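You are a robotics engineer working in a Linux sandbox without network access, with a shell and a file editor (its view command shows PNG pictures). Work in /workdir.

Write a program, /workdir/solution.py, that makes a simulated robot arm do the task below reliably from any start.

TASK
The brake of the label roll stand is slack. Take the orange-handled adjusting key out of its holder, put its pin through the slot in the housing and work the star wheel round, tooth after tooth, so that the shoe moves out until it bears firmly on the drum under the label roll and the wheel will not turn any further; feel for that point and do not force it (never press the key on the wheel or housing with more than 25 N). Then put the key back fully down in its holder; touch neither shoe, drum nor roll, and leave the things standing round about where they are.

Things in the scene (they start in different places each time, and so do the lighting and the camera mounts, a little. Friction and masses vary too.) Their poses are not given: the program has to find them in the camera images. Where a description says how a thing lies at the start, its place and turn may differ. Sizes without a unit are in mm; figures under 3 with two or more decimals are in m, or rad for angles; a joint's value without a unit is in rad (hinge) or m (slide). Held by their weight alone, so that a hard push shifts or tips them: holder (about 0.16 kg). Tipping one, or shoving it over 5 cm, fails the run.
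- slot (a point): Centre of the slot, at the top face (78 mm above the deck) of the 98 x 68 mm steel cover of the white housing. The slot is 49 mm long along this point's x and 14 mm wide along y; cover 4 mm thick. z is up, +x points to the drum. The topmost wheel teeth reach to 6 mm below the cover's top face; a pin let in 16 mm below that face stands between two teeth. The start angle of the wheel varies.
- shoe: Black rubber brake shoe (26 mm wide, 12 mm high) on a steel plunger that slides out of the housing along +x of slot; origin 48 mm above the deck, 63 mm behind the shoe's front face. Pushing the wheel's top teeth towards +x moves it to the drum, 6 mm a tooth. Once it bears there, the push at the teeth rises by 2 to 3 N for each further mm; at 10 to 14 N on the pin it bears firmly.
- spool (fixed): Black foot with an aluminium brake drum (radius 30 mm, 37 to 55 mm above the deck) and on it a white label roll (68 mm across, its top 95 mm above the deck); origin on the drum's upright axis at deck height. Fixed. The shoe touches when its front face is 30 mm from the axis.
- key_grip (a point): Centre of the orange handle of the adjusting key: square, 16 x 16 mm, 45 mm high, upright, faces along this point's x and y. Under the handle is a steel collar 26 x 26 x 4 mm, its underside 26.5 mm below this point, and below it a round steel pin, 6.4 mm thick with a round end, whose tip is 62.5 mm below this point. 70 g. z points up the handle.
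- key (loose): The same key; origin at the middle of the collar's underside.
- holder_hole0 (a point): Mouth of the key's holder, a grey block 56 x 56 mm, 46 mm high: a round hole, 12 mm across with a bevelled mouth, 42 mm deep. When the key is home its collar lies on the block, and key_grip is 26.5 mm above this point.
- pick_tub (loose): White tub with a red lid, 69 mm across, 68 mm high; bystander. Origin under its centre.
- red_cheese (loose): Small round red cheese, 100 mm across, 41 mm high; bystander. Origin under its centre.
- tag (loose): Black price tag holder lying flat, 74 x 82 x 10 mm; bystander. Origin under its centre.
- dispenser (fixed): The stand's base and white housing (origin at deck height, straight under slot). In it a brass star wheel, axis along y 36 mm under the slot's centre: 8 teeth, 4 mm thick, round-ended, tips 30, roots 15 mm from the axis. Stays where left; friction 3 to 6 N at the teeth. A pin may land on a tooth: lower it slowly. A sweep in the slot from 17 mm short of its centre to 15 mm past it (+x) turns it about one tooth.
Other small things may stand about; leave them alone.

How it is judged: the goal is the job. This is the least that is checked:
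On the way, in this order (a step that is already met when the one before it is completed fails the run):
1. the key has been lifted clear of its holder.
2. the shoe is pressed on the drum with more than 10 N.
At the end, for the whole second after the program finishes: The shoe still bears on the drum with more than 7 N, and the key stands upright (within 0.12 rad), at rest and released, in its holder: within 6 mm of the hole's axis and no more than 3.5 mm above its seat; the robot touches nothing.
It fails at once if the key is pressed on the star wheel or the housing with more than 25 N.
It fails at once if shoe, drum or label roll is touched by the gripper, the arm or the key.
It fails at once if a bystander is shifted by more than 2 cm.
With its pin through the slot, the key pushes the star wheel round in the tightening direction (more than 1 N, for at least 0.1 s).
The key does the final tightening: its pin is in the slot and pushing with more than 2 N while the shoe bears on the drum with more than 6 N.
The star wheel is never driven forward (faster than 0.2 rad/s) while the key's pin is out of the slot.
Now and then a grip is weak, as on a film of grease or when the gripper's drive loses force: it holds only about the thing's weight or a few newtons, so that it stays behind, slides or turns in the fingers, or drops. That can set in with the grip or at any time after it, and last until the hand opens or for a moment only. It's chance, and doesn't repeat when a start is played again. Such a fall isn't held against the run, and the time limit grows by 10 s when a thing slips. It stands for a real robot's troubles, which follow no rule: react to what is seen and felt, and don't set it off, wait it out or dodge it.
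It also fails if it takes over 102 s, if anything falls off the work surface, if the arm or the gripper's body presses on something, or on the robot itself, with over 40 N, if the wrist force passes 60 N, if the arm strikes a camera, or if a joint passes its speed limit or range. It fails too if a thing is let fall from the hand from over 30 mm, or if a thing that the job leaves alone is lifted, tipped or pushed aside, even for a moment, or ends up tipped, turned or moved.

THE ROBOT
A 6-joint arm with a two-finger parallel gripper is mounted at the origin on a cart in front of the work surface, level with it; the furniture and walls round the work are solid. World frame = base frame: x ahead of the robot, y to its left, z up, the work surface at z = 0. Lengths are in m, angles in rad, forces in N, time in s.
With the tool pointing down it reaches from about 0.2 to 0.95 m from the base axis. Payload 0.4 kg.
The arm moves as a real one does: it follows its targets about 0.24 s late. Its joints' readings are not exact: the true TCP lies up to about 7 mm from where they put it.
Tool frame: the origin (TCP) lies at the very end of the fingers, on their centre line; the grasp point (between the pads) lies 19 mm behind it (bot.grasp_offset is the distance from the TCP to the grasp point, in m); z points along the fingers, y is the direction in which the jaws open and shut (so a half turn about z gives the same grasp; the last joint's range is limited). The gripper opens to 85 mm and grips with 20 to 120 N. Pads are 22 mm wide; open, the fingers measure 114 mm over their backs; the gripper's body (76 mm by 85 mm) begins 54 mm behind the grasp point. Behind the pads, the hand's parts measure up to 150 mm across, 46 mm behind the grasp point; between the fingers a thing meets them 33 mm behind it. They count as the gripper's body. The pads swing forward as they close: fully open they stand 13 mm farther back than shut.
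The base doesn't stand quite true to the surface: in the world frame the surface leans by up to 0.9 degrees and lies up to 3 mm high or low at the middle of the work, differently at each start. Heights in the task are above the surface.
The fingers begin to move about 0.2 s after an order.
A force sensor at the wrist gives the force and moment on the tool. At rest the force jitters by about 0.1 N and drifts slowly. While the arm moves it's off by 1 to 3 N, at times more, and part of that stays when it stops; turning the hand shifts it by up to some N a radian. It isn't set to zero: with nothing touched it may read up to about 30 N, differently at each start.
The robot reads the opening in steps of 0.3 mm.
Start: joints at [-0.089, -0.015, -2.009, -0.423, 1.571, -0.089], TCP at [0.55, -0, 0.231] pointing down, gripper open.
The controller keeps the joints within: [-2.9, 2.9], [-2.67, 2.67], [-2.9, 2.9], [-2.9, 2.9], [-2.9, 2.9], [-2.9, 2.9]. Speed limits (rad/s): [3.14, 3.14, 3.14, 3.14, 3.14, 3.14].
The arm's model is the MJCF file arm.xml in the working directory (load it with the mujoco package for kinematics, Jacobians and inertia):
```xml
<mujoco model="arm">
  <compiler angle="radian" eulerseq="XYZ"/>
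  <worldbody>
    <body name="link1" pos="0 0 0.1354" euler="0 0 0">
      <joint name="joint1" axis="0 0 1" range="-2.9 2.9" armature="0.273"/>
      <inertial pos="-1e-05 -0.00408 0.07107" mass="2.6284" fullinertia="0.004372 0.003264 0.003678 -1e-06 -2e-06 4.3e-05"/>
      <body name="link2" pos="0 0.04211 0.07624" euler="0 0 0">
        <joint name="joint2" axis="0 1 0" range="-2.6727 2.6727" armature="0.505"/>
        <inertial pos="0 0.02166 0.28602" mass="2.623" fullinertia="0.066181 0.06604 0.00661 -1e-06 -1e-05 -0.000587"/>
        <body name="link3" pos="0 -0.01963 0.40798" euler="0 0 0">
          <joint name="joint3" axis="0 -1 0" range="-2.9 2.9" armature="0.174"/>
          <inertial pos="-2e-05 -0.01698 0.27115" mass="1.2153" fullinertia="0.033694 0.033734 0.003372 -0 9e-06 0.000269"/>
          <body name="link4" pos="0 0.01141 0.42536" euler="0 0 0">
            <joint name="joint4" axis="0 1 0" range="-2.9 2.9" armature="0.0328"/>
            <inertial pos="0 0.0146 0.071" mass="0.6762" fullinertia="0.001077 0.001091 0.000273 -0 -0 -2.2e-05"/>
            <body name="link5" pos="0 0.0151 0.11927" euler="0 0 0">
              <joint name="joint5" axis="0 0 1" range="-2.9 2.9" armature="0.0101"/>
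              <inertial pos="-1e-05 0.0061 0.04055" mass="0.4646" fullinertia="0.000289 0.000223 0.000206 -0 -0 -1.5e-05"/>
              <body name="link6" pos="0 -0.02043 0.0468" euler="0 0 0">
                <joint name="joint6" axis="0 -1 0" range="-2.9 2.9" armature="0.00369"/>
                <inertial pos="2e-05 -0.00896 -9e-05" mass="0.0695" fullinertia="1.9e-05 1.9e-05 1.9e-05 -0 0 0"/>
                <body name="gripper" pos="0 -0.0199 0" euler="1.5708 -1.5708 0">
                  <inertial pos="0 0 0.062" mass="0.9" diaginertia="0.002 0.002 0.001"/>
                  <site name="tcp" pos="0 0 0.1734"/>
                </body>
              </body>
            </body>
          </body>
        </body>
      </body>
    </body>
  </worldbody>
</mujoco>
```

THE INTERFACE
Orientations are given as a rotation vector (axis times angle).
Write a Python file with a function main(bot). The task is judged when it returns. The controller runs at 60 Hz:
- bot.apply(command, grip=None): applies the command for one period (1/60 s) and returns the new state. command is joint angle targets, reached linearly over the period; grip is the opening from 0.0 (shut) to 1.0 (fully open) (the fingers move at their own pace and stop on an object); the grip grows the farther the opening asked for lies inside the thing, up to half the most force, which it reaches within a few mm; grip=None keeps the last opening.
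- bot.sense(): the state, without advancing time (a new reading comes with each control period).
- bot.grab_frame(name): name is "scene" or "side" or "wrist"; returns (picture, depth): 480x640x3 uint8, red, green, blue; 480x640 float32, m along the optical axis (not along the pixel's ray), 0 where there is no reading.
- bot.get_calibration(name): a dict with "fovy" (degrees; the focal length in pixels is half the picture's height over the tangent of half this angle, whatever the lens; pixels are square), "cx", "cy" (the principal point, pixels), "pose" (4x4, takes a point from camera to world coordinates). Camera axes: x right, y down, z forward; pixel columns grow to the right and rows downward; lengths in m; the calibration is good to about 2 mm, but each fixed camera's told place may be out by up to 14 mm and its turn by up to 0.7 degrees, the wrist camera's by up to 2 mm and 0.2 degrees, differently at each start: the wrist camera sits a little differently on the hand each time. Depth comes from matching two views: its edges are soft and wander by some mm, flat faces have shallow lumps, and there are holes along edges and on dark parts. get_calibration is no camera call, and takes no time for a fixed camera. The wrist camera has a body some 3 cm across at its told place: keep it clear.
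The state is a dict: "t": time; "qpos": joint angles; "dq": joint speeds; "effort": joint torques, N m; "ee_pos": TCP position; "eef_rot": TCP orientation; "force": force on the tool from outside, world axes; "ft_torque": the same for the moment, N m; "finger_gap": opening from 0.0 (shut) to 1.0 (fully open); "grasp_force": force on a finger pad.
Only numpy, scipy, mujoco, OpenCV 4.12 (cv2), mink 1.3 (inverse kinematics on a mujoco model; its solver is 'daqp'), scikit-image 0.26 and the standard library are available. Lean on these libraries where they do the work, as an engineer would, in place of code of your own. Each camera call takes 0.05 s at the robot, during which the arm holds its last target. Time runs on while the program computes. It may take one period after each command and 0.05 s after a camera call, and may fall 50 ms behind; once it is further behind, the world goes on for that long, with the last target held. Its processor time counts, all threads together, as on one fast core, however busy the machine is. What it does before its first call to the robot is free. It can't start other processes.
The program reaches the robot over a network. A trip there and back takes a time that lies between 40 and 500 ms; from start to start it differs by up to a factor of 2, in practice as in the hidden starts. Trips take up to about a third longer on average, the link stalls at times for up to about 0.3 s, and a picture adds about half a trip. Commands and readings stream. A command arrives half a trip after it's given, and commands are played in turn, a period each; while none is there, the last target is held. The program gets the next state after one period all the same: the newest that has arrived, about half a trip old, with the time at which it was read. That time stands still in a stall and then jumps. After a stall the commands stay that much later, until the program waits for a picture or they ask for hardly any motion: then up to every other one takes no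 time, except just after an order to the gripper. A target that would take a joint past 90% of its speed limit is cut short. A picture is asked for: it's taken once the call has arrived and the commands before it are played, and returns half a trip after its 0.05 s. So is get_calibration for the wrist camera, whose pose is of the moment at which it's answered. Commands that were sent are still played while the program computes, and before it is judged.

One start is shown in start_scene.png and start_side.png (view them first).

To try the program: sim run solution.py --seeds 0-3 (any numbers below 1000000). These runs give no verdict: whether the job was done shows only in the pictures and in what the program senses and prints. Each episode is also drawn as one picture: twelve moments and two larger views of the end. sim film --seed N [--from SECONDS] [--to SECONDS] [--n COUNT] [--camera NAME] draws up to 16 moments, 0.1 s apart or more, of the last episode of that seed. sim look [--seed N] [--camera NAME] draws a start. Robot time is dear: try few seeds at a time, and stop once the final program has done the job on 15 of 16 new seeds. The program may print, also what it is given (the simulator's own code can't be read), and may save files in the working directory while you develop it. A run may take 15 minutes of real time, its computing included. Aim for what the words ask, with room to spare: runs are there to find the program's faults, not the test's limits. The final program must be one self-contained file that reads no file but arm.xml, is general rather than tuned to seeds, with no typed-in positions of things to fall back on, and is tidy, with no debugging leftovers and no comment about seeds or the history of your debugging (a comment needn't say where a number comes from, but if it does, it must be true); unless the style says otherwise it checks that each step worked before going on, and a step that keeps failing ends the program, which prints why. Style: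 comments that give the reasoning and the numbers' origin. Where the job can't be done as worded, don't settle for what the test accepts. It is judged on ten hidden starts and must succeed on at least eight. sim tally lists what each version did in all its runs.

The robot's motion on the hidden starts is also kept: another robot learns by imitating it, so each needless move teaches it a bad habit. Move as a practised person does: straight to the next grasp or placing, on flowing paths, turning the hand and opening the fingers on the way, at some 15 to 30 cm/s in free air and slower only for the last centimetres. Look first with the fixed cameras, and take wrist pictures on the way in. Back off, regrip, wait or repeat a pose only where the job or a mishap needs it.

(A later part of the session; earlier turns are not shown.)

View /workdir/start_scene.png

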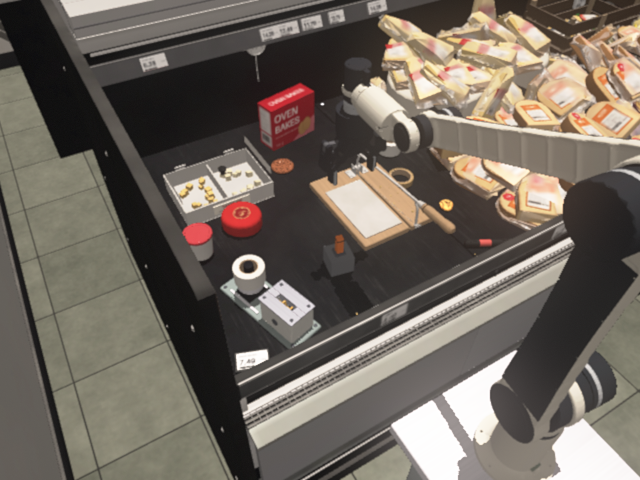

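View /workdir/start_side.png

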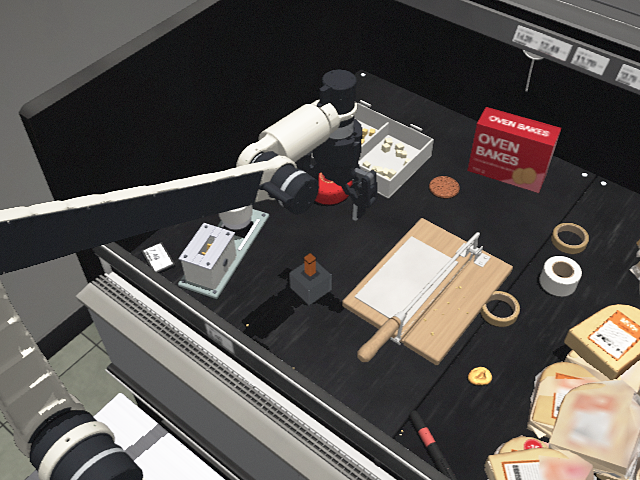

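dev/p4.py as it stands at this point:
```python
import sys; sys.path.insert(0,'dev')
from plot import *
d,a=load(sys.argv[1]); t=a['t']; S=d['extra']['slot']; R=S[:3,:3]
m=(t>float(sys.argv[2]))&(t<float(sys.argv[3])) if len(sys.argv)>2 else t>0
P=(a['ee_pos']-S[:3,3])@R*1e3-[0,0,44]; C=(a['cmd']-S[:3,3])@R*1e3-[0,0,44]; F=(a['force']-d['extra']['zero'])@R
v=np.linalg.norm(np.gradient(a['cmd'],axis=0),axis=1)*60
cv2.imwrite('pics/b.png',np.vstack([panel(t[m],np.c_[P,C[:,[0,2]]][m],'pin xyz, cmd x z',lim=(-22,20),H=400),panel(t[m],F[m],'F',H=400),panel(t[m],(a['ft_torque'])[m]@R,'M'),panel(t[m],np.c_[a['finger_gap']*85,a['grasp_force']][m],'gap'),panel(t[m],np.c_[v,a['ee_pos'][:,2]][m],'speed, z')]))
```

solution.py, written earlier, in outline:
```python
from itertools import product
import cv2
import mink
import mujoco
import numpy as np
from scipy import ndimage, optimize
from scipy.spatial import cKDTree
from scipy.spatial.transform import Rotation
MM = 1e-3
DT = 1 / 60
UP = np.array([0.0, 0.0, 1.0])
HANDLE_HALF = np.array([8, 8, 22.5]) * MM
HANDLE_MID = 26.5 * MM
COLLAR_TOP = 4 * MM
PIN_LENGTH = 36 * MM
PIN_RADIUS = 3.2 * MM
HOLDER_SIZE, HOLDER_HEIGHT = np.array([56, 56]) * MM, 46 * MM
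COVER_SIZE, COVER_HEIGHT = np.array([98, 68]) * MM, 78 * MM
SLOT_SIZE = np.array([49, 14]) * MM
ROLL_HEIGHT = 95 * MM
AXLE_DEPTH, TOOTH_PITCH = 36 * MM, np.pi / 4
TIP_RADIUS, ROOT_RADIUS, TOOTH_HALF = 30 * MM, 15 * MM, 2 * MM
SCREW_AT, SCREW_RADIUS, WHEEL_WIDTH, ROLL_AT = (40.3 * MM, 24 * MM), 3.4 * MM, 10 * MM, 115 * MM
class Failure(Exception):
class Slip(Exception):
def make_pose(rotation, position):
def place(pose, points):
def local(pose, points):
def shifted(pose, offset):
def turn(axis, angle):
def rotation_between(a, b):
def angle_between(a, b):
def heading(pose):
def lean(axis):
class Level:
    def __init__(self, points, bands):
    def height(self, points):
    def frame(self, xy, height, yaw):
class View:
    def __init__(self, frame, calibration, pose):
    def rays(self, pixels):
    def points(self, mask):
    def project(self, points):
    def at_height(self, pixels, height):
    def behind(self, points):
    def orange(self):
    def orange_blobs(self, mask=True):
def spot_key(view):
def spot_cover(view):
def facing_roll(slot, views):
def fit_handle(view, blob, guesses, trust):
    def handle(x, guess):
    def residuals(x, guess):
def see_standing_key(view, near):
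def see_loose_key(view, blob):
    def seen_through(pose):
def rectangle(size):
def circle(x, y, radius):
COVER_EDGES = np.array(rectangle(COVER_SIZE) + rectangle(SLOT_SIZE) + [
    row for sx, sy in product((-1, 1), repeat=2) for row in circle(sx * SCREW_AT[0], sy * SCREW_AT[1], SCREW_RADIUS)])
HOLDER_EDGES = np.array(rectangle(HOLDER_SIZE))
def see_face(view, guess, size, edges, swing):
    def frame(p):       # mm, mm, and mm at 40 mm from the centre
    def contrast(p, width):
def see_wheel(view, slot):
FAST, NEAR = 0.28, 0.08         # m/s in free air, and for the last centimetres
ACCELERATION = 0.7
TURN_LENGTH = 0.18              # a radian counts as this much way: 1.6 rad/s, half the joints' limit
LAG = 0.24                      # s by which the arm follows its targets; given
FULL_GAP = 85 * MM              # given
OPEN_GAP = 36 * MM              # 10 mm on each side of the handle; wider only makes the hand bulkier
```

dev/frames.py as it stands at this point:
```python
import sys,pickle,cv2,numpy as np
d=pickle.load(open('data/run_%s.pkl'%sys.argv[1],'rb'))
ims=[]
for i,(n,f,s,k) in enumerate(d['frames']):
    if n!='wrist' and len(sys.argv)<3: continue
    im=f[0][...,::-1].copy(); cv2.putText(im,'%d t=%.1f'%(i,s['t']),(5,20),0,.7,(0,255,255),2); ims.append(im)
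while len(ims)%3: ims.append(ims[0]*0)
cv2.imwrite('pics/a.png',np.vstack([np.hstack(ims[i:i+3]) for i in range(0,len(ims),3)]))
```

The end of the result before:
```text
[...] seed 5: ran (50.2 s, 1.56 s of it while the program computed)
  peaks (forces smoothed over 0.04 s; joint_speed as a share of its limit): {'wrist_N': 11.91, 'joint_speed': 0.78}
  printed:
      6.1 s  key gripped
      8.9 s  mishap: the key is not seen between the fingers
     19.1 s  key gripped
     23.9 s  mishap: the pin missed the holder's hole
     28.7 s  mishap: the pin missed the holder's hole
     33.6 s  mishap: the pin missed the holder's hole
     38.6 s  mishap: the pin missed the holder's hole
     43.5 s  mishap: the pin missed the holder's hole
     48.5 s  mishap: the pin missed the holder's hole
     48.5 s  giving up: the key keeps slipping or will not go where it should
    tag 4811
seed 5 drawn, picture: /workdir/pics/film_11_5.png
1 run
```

```bash
cd /workdir; python dev/frames.py 4811; python dev/p4.py 4811 5 30
```

View /workdir/pics/a.png

View /workdir/pics/b.png

View /workdir/pics/film_11_5.png

```text
Traceback (most recent call last):
  File "/workdir/dev/p4.py", line 5, in <module>
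    P=(a['ee_pos']-S[:3,3])@R*1e3-[0,0,44]; C=(a['cmd']-S[:3,3])@R*1e3-[0,0,44]; F=(a['force']-d['extra']['zero'])@R
                                                                                    ~~~~~~~~~~^~~~~~~~~~~~~~~~~~~
TypeError: unsupported operand type(s) for -: 'float' and 'NoneType'
```

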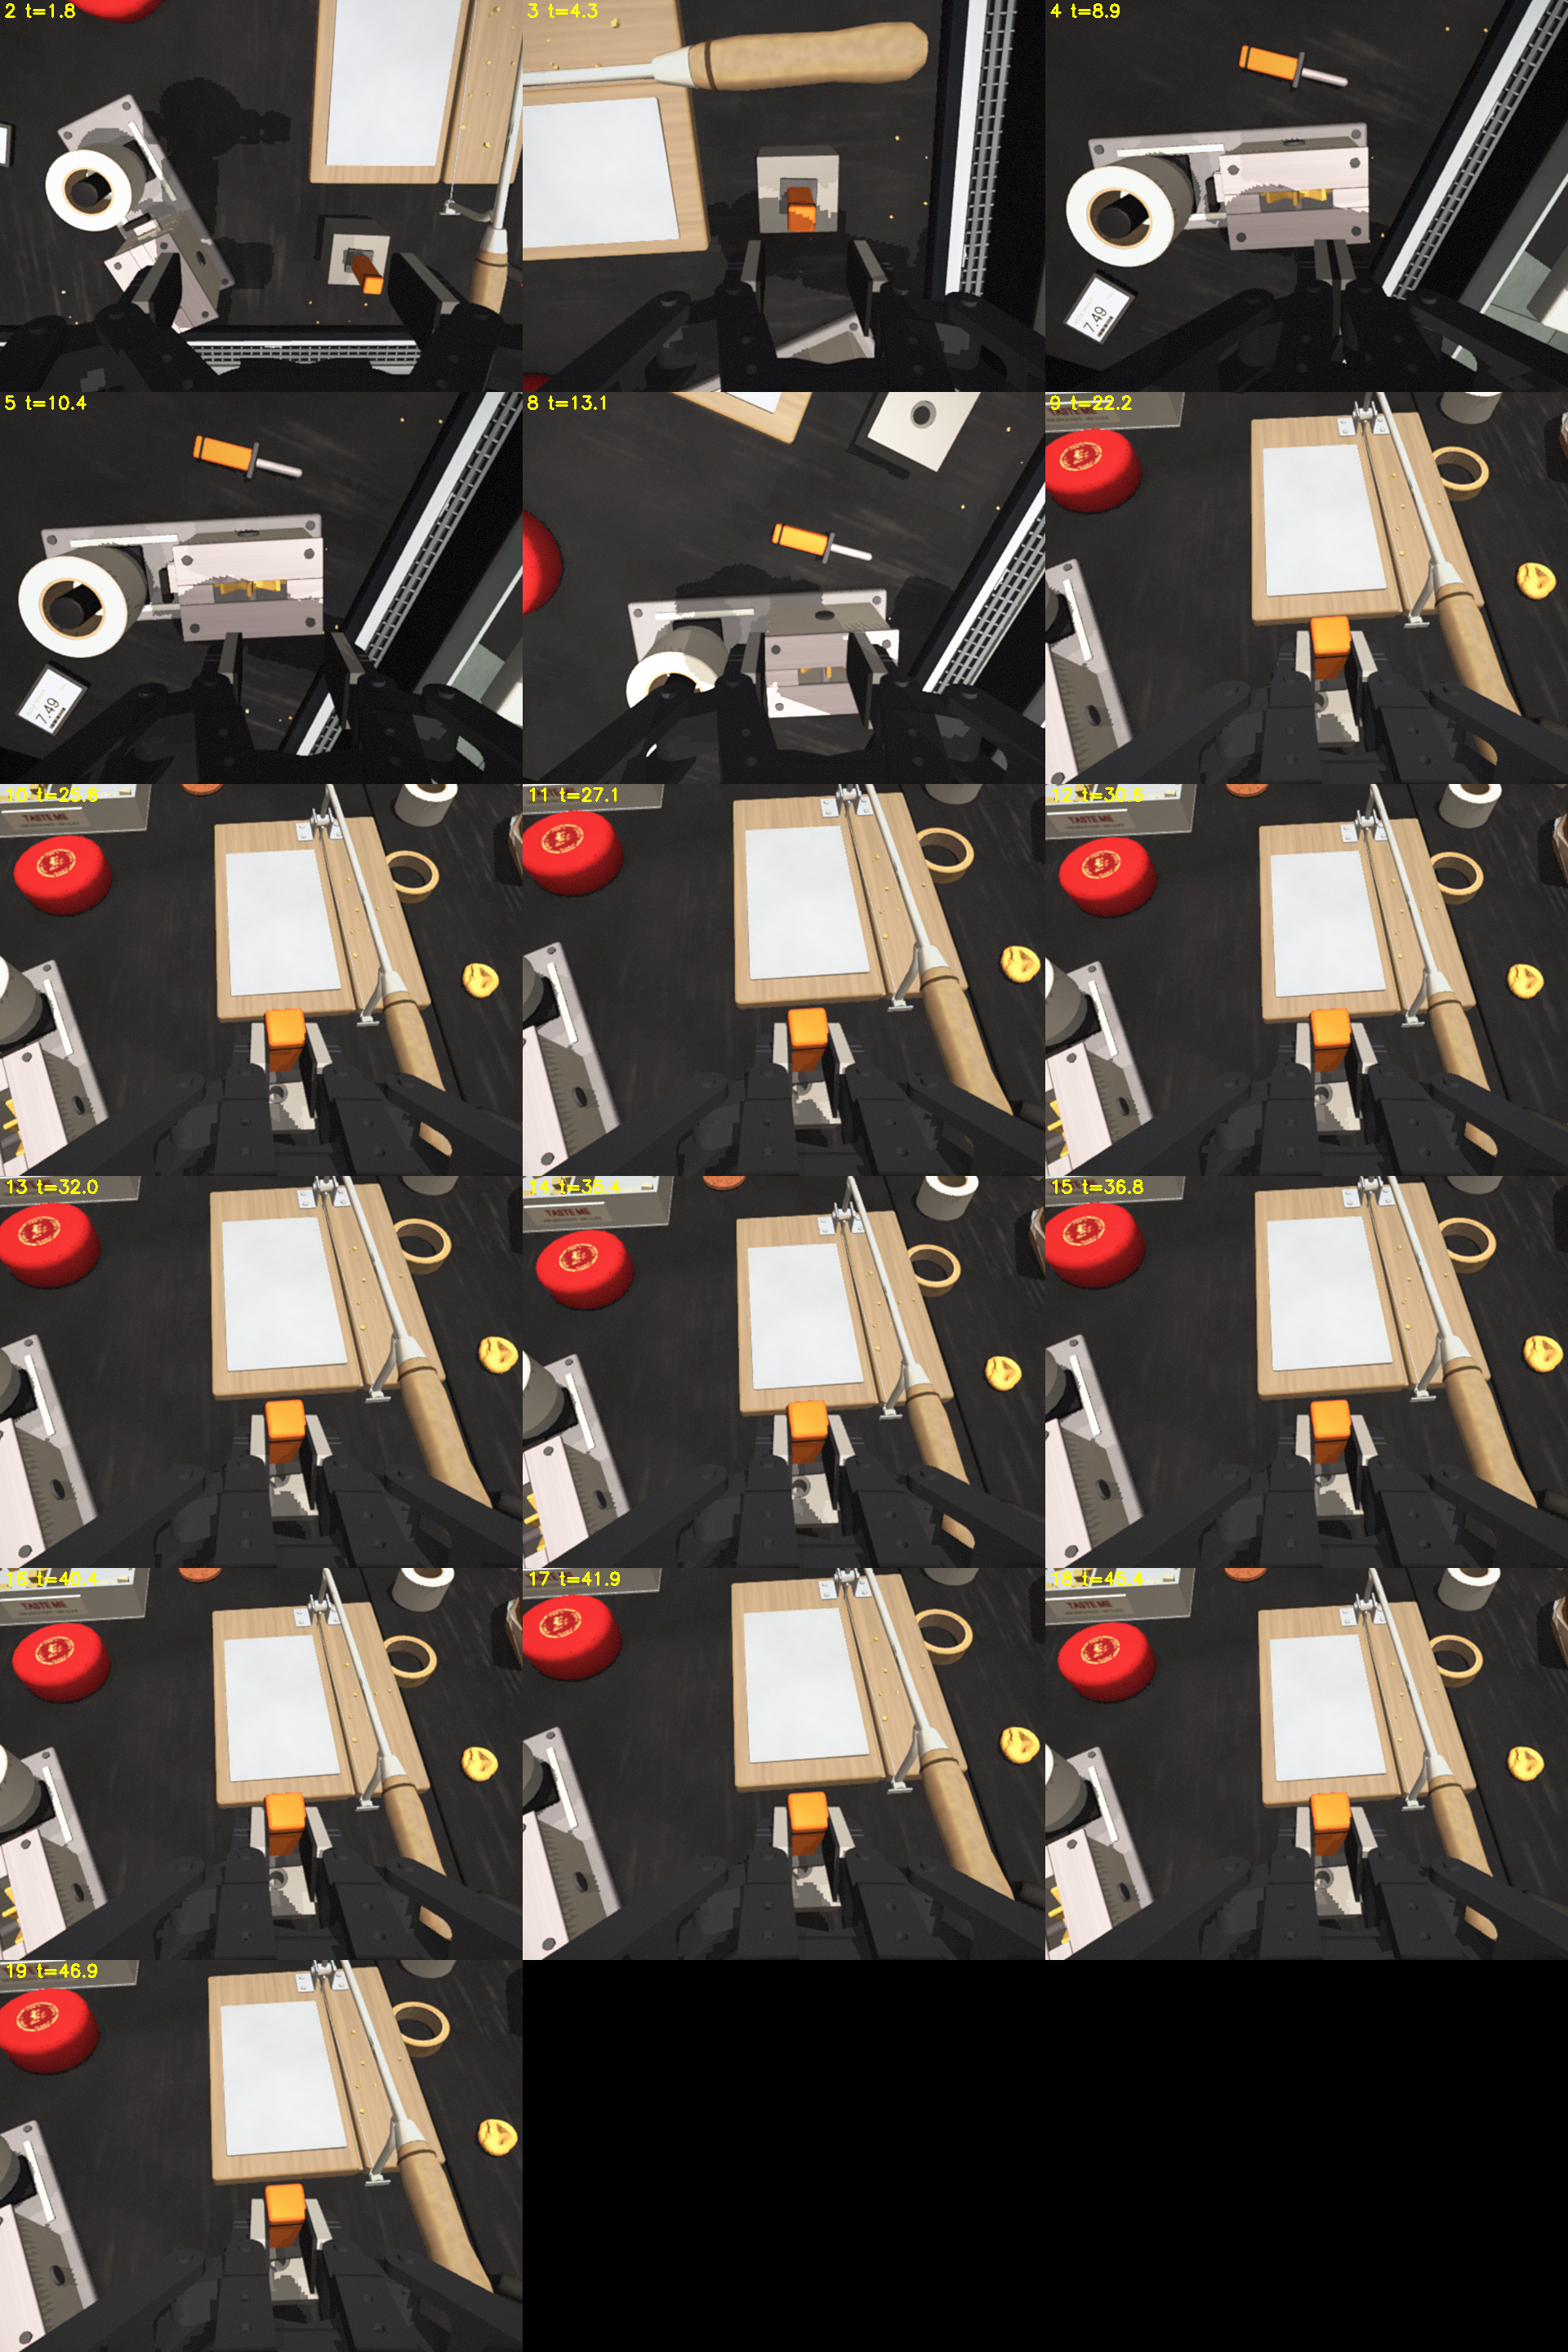

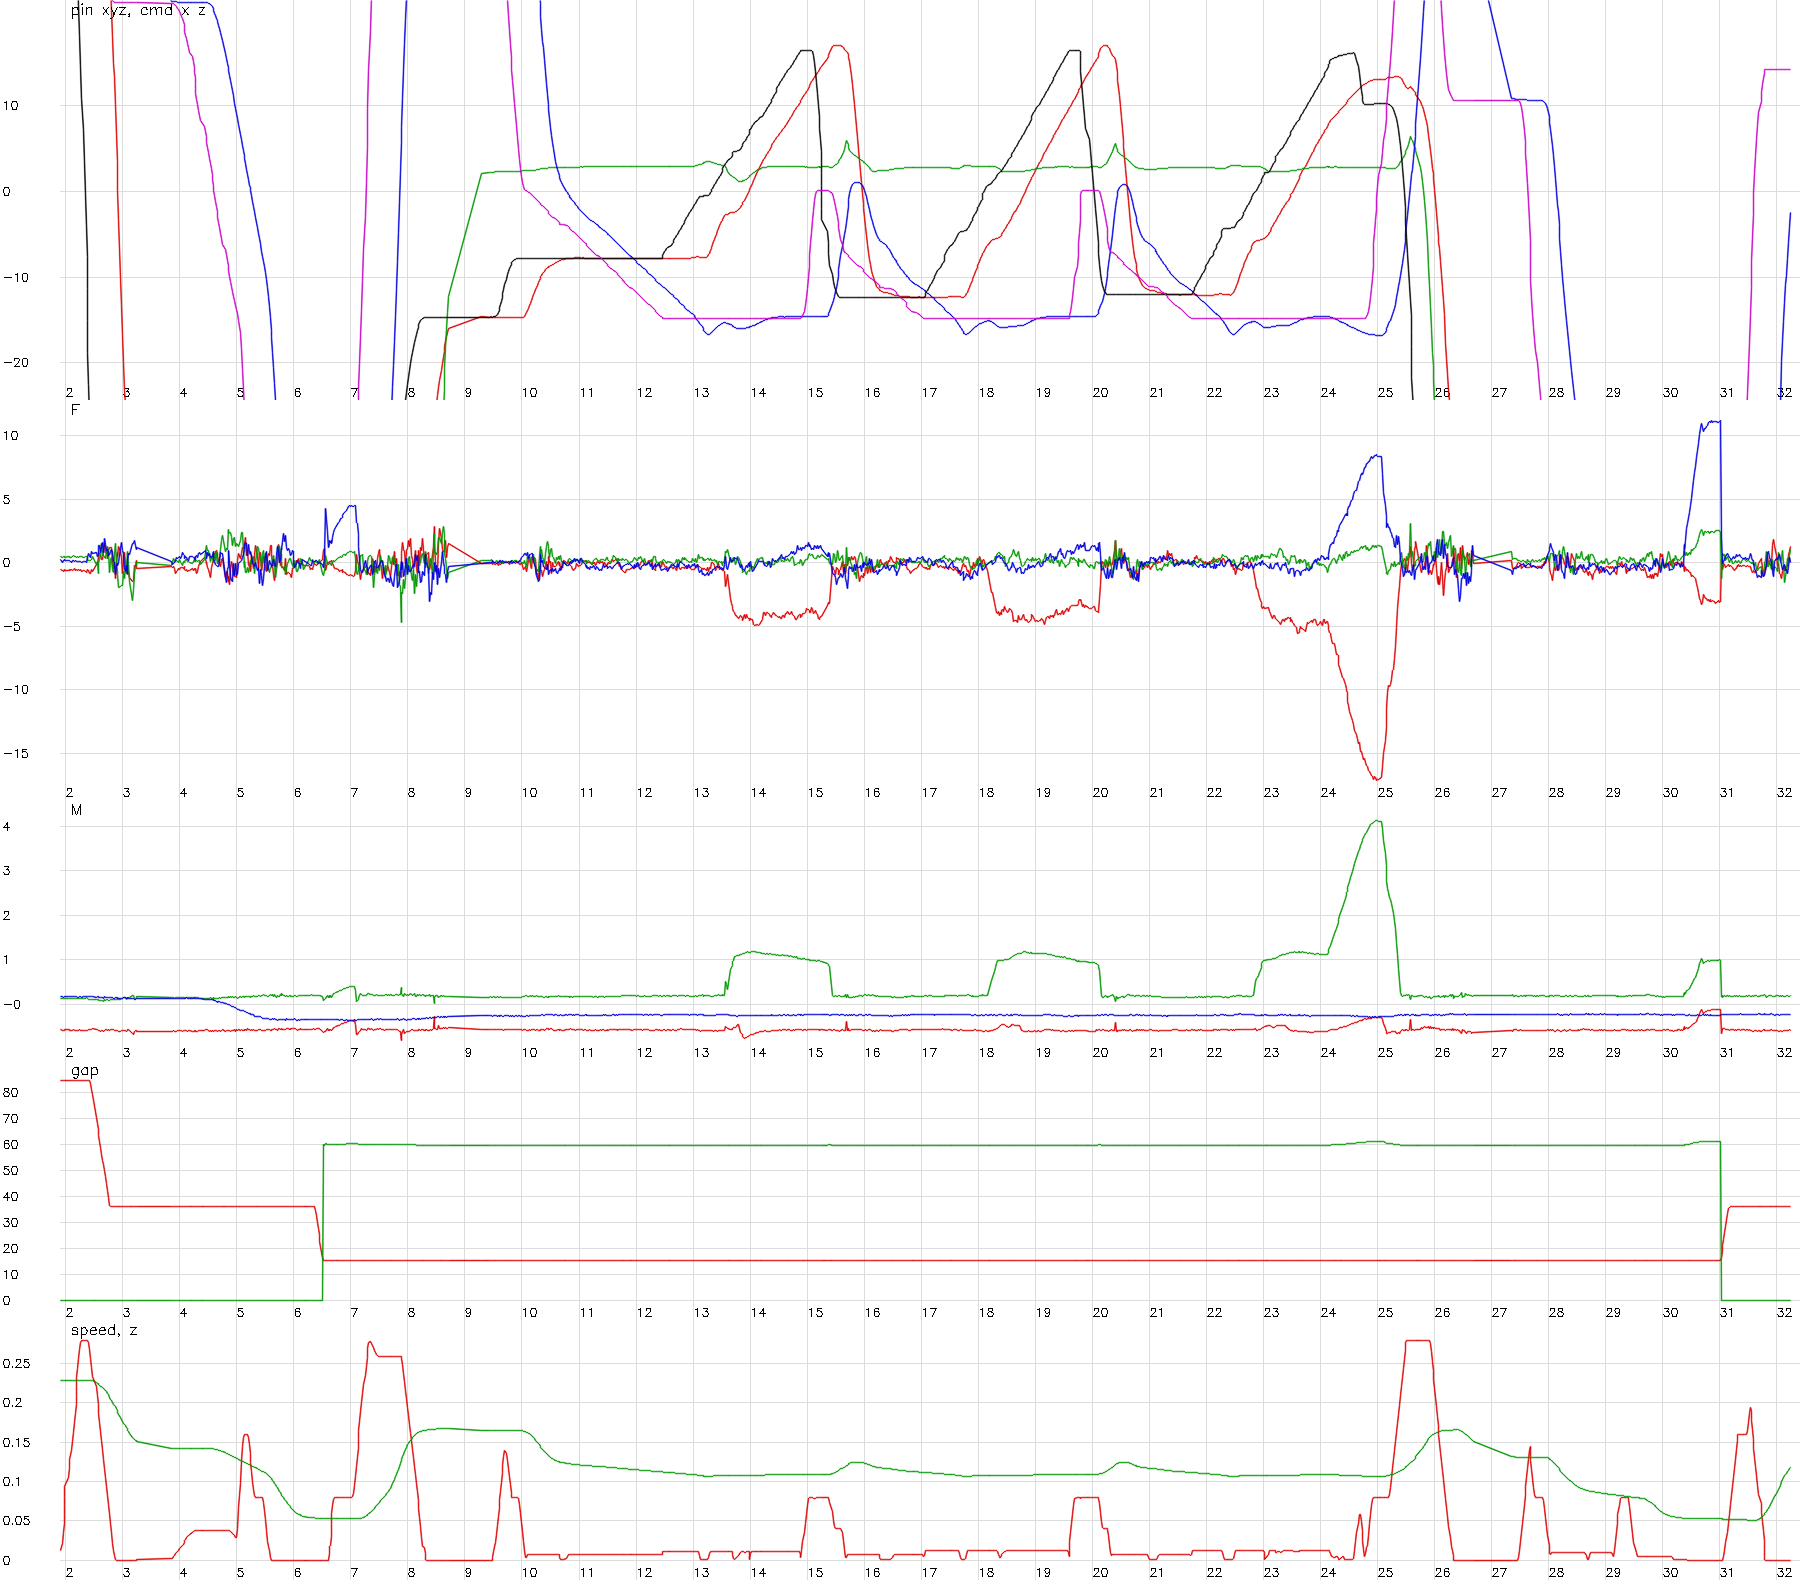

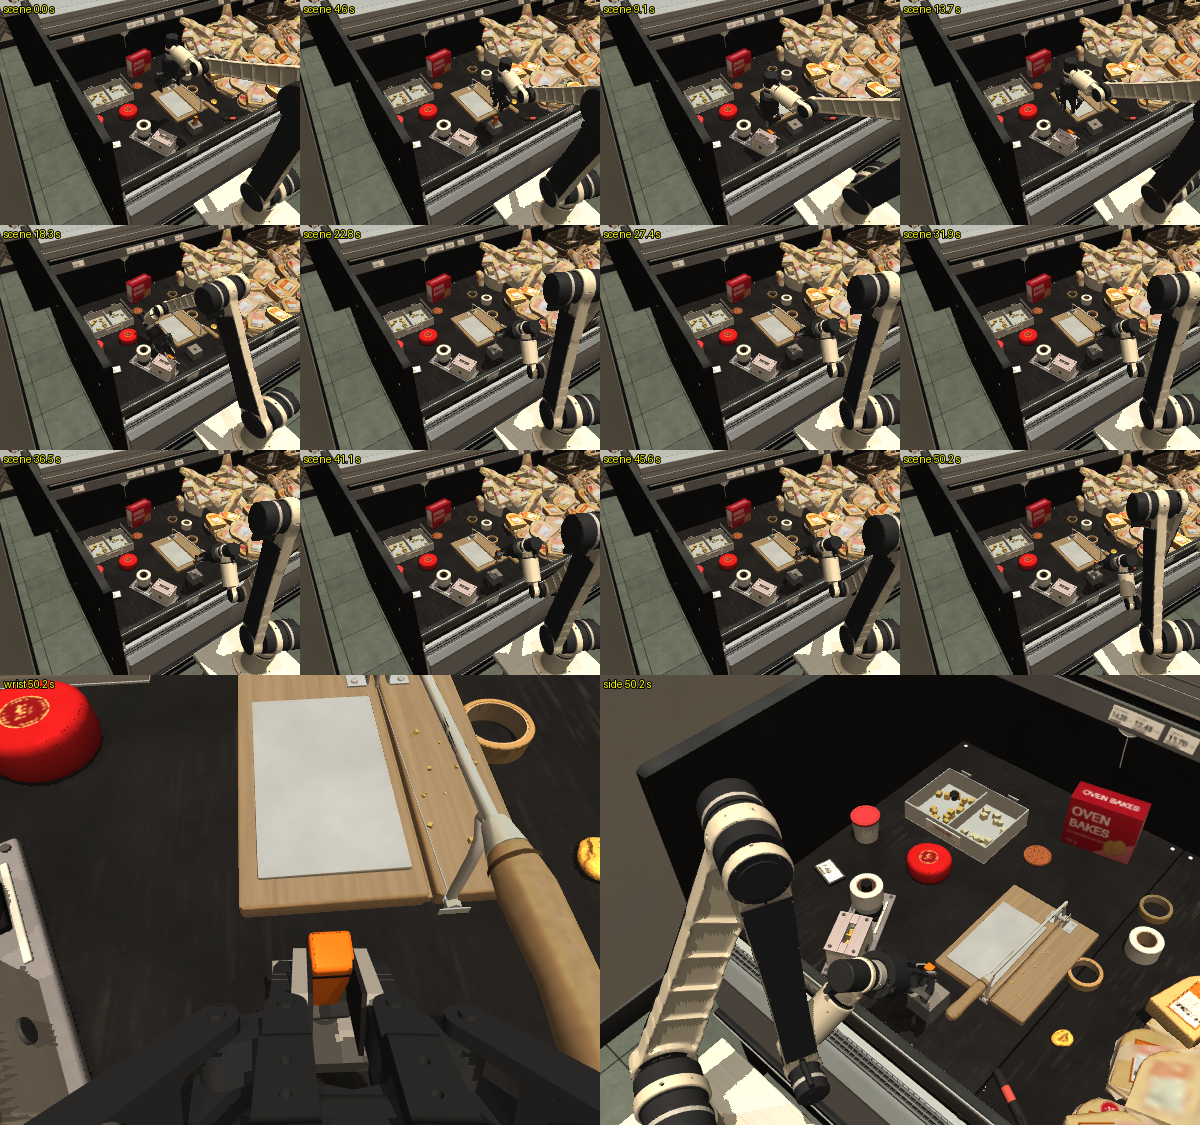

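```bash
cd /workdir; sed -i "s/F=(a\['force'\]-d\['extra'\]\['zero'\])@R/z=d['extra']['zero']; F=(a['force']-(a['force'][0] if z is None else z))@R/" dev/p4.py; cat > dev/off.py <<'E'
import sys,pickle,time; sys.path[:0]=['dev','.']
import solution; from solution import *
np.set_printoptions(precision=3,suppress=True,linewidth=170)
def T(s): return make_pose(Rotation.from_rotvec(s['eef_rot']).as_matrix(),s['ee_pos'])
def desc(K): return None if K is None else '%s %s'%((K[:3,3]*1e3).round(1),np.degrees(Rotation.from_matrix(K[:3,:3]).as_euler('xyz')).round(1))
def views(tag):
    d=pickle.load(open('data/run_%s.pkl'%tag,'rb')); cw,s=d['cal']['wrist']; mount=np.linalg.inv(T(s))@cw['pose']
    V={i:View(f,cw,T(s)@mount) if n=='wrist' else View(f,d['cal'][n][0],d['cal'][n][0]['pose']) for i,(n,f,s,_) in enumerate(d['frames'])}
    return d,V,{i:T(f[2]) for i,f in enumerate(d['frames'])}
def draw(v,K,c=None,z=5,r=60):
    im=cv2.resize(v.rgb[...,::-1],None,fx=z,fy=z,interpolation=cv2.INTER_CUBIC)
    o=cv2.resize(v.orange().astype(np.uint8),None,fx=z,fy=z,interpolation=cv2.INTER_NEAREST)
    cv2.drawContours(im,cv2.findContours(o,cv2.RETR_LIST,cv2.CHAIN_APPROX_NONE)[0],-1,(0,255,0),1)
    if K is not None:
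        for h,w in ((4,8),(49,8),(0,13)):
            u=v.project(place(K,np.array([[w,w,h],[w,-w,h],[-w,-w,h],[-w,w,h]])*1e-3)); cv2.polylines(im,[((u+.5)*z).astype(np.int32)],True,(255,255,0),1)
        u=v.project(place(K,[[0,0,0],[0,0,-.036]])); cv2.polylines(im,[((u+.5)*z).astype(np.int32)],False,(0,0,255),2)
    c=(v.project(place(K,[0,0,.01]) if c is None else c)*z).astype(int); im=cv2.copyMakeBorder(im,r*z,r*z,r*z,r*z,0)
    return im[c[1]:c[1]+2*r*z,c[0]:c[0]+2*r*z]
E
cp data/run_4811.pkl data/run_drop1.pkl; cat > dev/t4.py <<'E'
from off import *
d,V,S=views('drop1'); ims=[]
for i in (4,5,8):
    for b,c in V[i].orange_blobs():
        t=time.time(); K=see_loose_key(V[i],b); print(i,c,b.sum(),len(V[i].points(cv2.erode(b.astype(np.uint8), np.ones((7, 7))) > 0)),desc(K),K is not None and K[:3,2],time.time()-t); ims.append(draw(V[i],K,c,r=75,z=4))
for i in (9,10,11):
    v=V[i]
    for b,c in v.orange_blobs():
        if np.linalg.norm(c-S[i][:3,3])<.06:
            h=turn('y',np.radians(60))@make_pose(UPRIGHT_HOLD[:3,:3],.028*UP)
            K,m=fit_handle(v,b,[S[i]@h@turn('y',a) for a in (-.4,0,.4)],np.array([.01,10,.01])); print(i,'held',desc(np.linalg.inv(S[i])@K),m,'world',desc(K),place(K,PIN_TIP)); ims.append(draw(v,K,r=75,z=4))
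    print('  block',desc(see_face(v,v.deck.frame(d['extra']['mouth'][:3,3],HOLDER_HEIGHT,0),HOLDER_SIZE,HOLDER_EDGES,np.pi/4)),v.deck.abc)
print(desc(d['extra']['mouth']),V[3].deck.abc,desc(see_standing_key(V[3],S[3][:3,3])))
cv2.imwrite('pics/a.png',np.vstack([np.hstack(ims[:3]),np.hstack(ims[-3:])]))
E
OMP_NUM_THREADS=1 python dev/t4.py; python dev/p4.py 4811 5 30
```

View /workdir/pics/a.png

View /workdir/pics/b.png

```text
4 [0.49  0.027 0.017] 1339 0 None False 0.00531768798828125
5 [0.49  0.026 0.018] 1502 7 None False 0.005066871643066406
8 [0.493 0.028 0.018] 1699 956 [466.5  25.5  13.3] [151.8 -82.8  36.8] [ 0.983  0.146 -0.11 ] 0.054856061935424805
9 held [ 16.9   1.3 -13.7] [ -0.   43.7 179.9] 0.00071542923027507 world [451.6 -91.  175.5] [179.4   1.7 176.1] [ 0.451 -0.091  0.211]
  block None [ 0.008  0.013 -0.006]
10 held [ 16.9   1.1 -13.8] [ -0.   43.5 179.9] 0.0006840040957691924 world [450.5 -88.9 209.8] [179.2   0.5 176. ] [ 0.45  -0.089  0.246]
  block None [ 0.006  0.01  -0.002]
11 held [ 17.2   1.2 -13.6] [ -0.   44.  179.9] 0.0006908660864458781 world [450.3 -89.7 175.8] [179.2  -0.2 176. ] [ 0.45  -0.09   0.212]
  block None [ 0.006  0.01  -0.004]
[450.9 -88.   44.6] [ 0.8 -0.3 -4. ] [ 0.009  0.019 -0.004] [451.5 -86.3  44.6] [ 1.7 -0.2 -4.1]
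```

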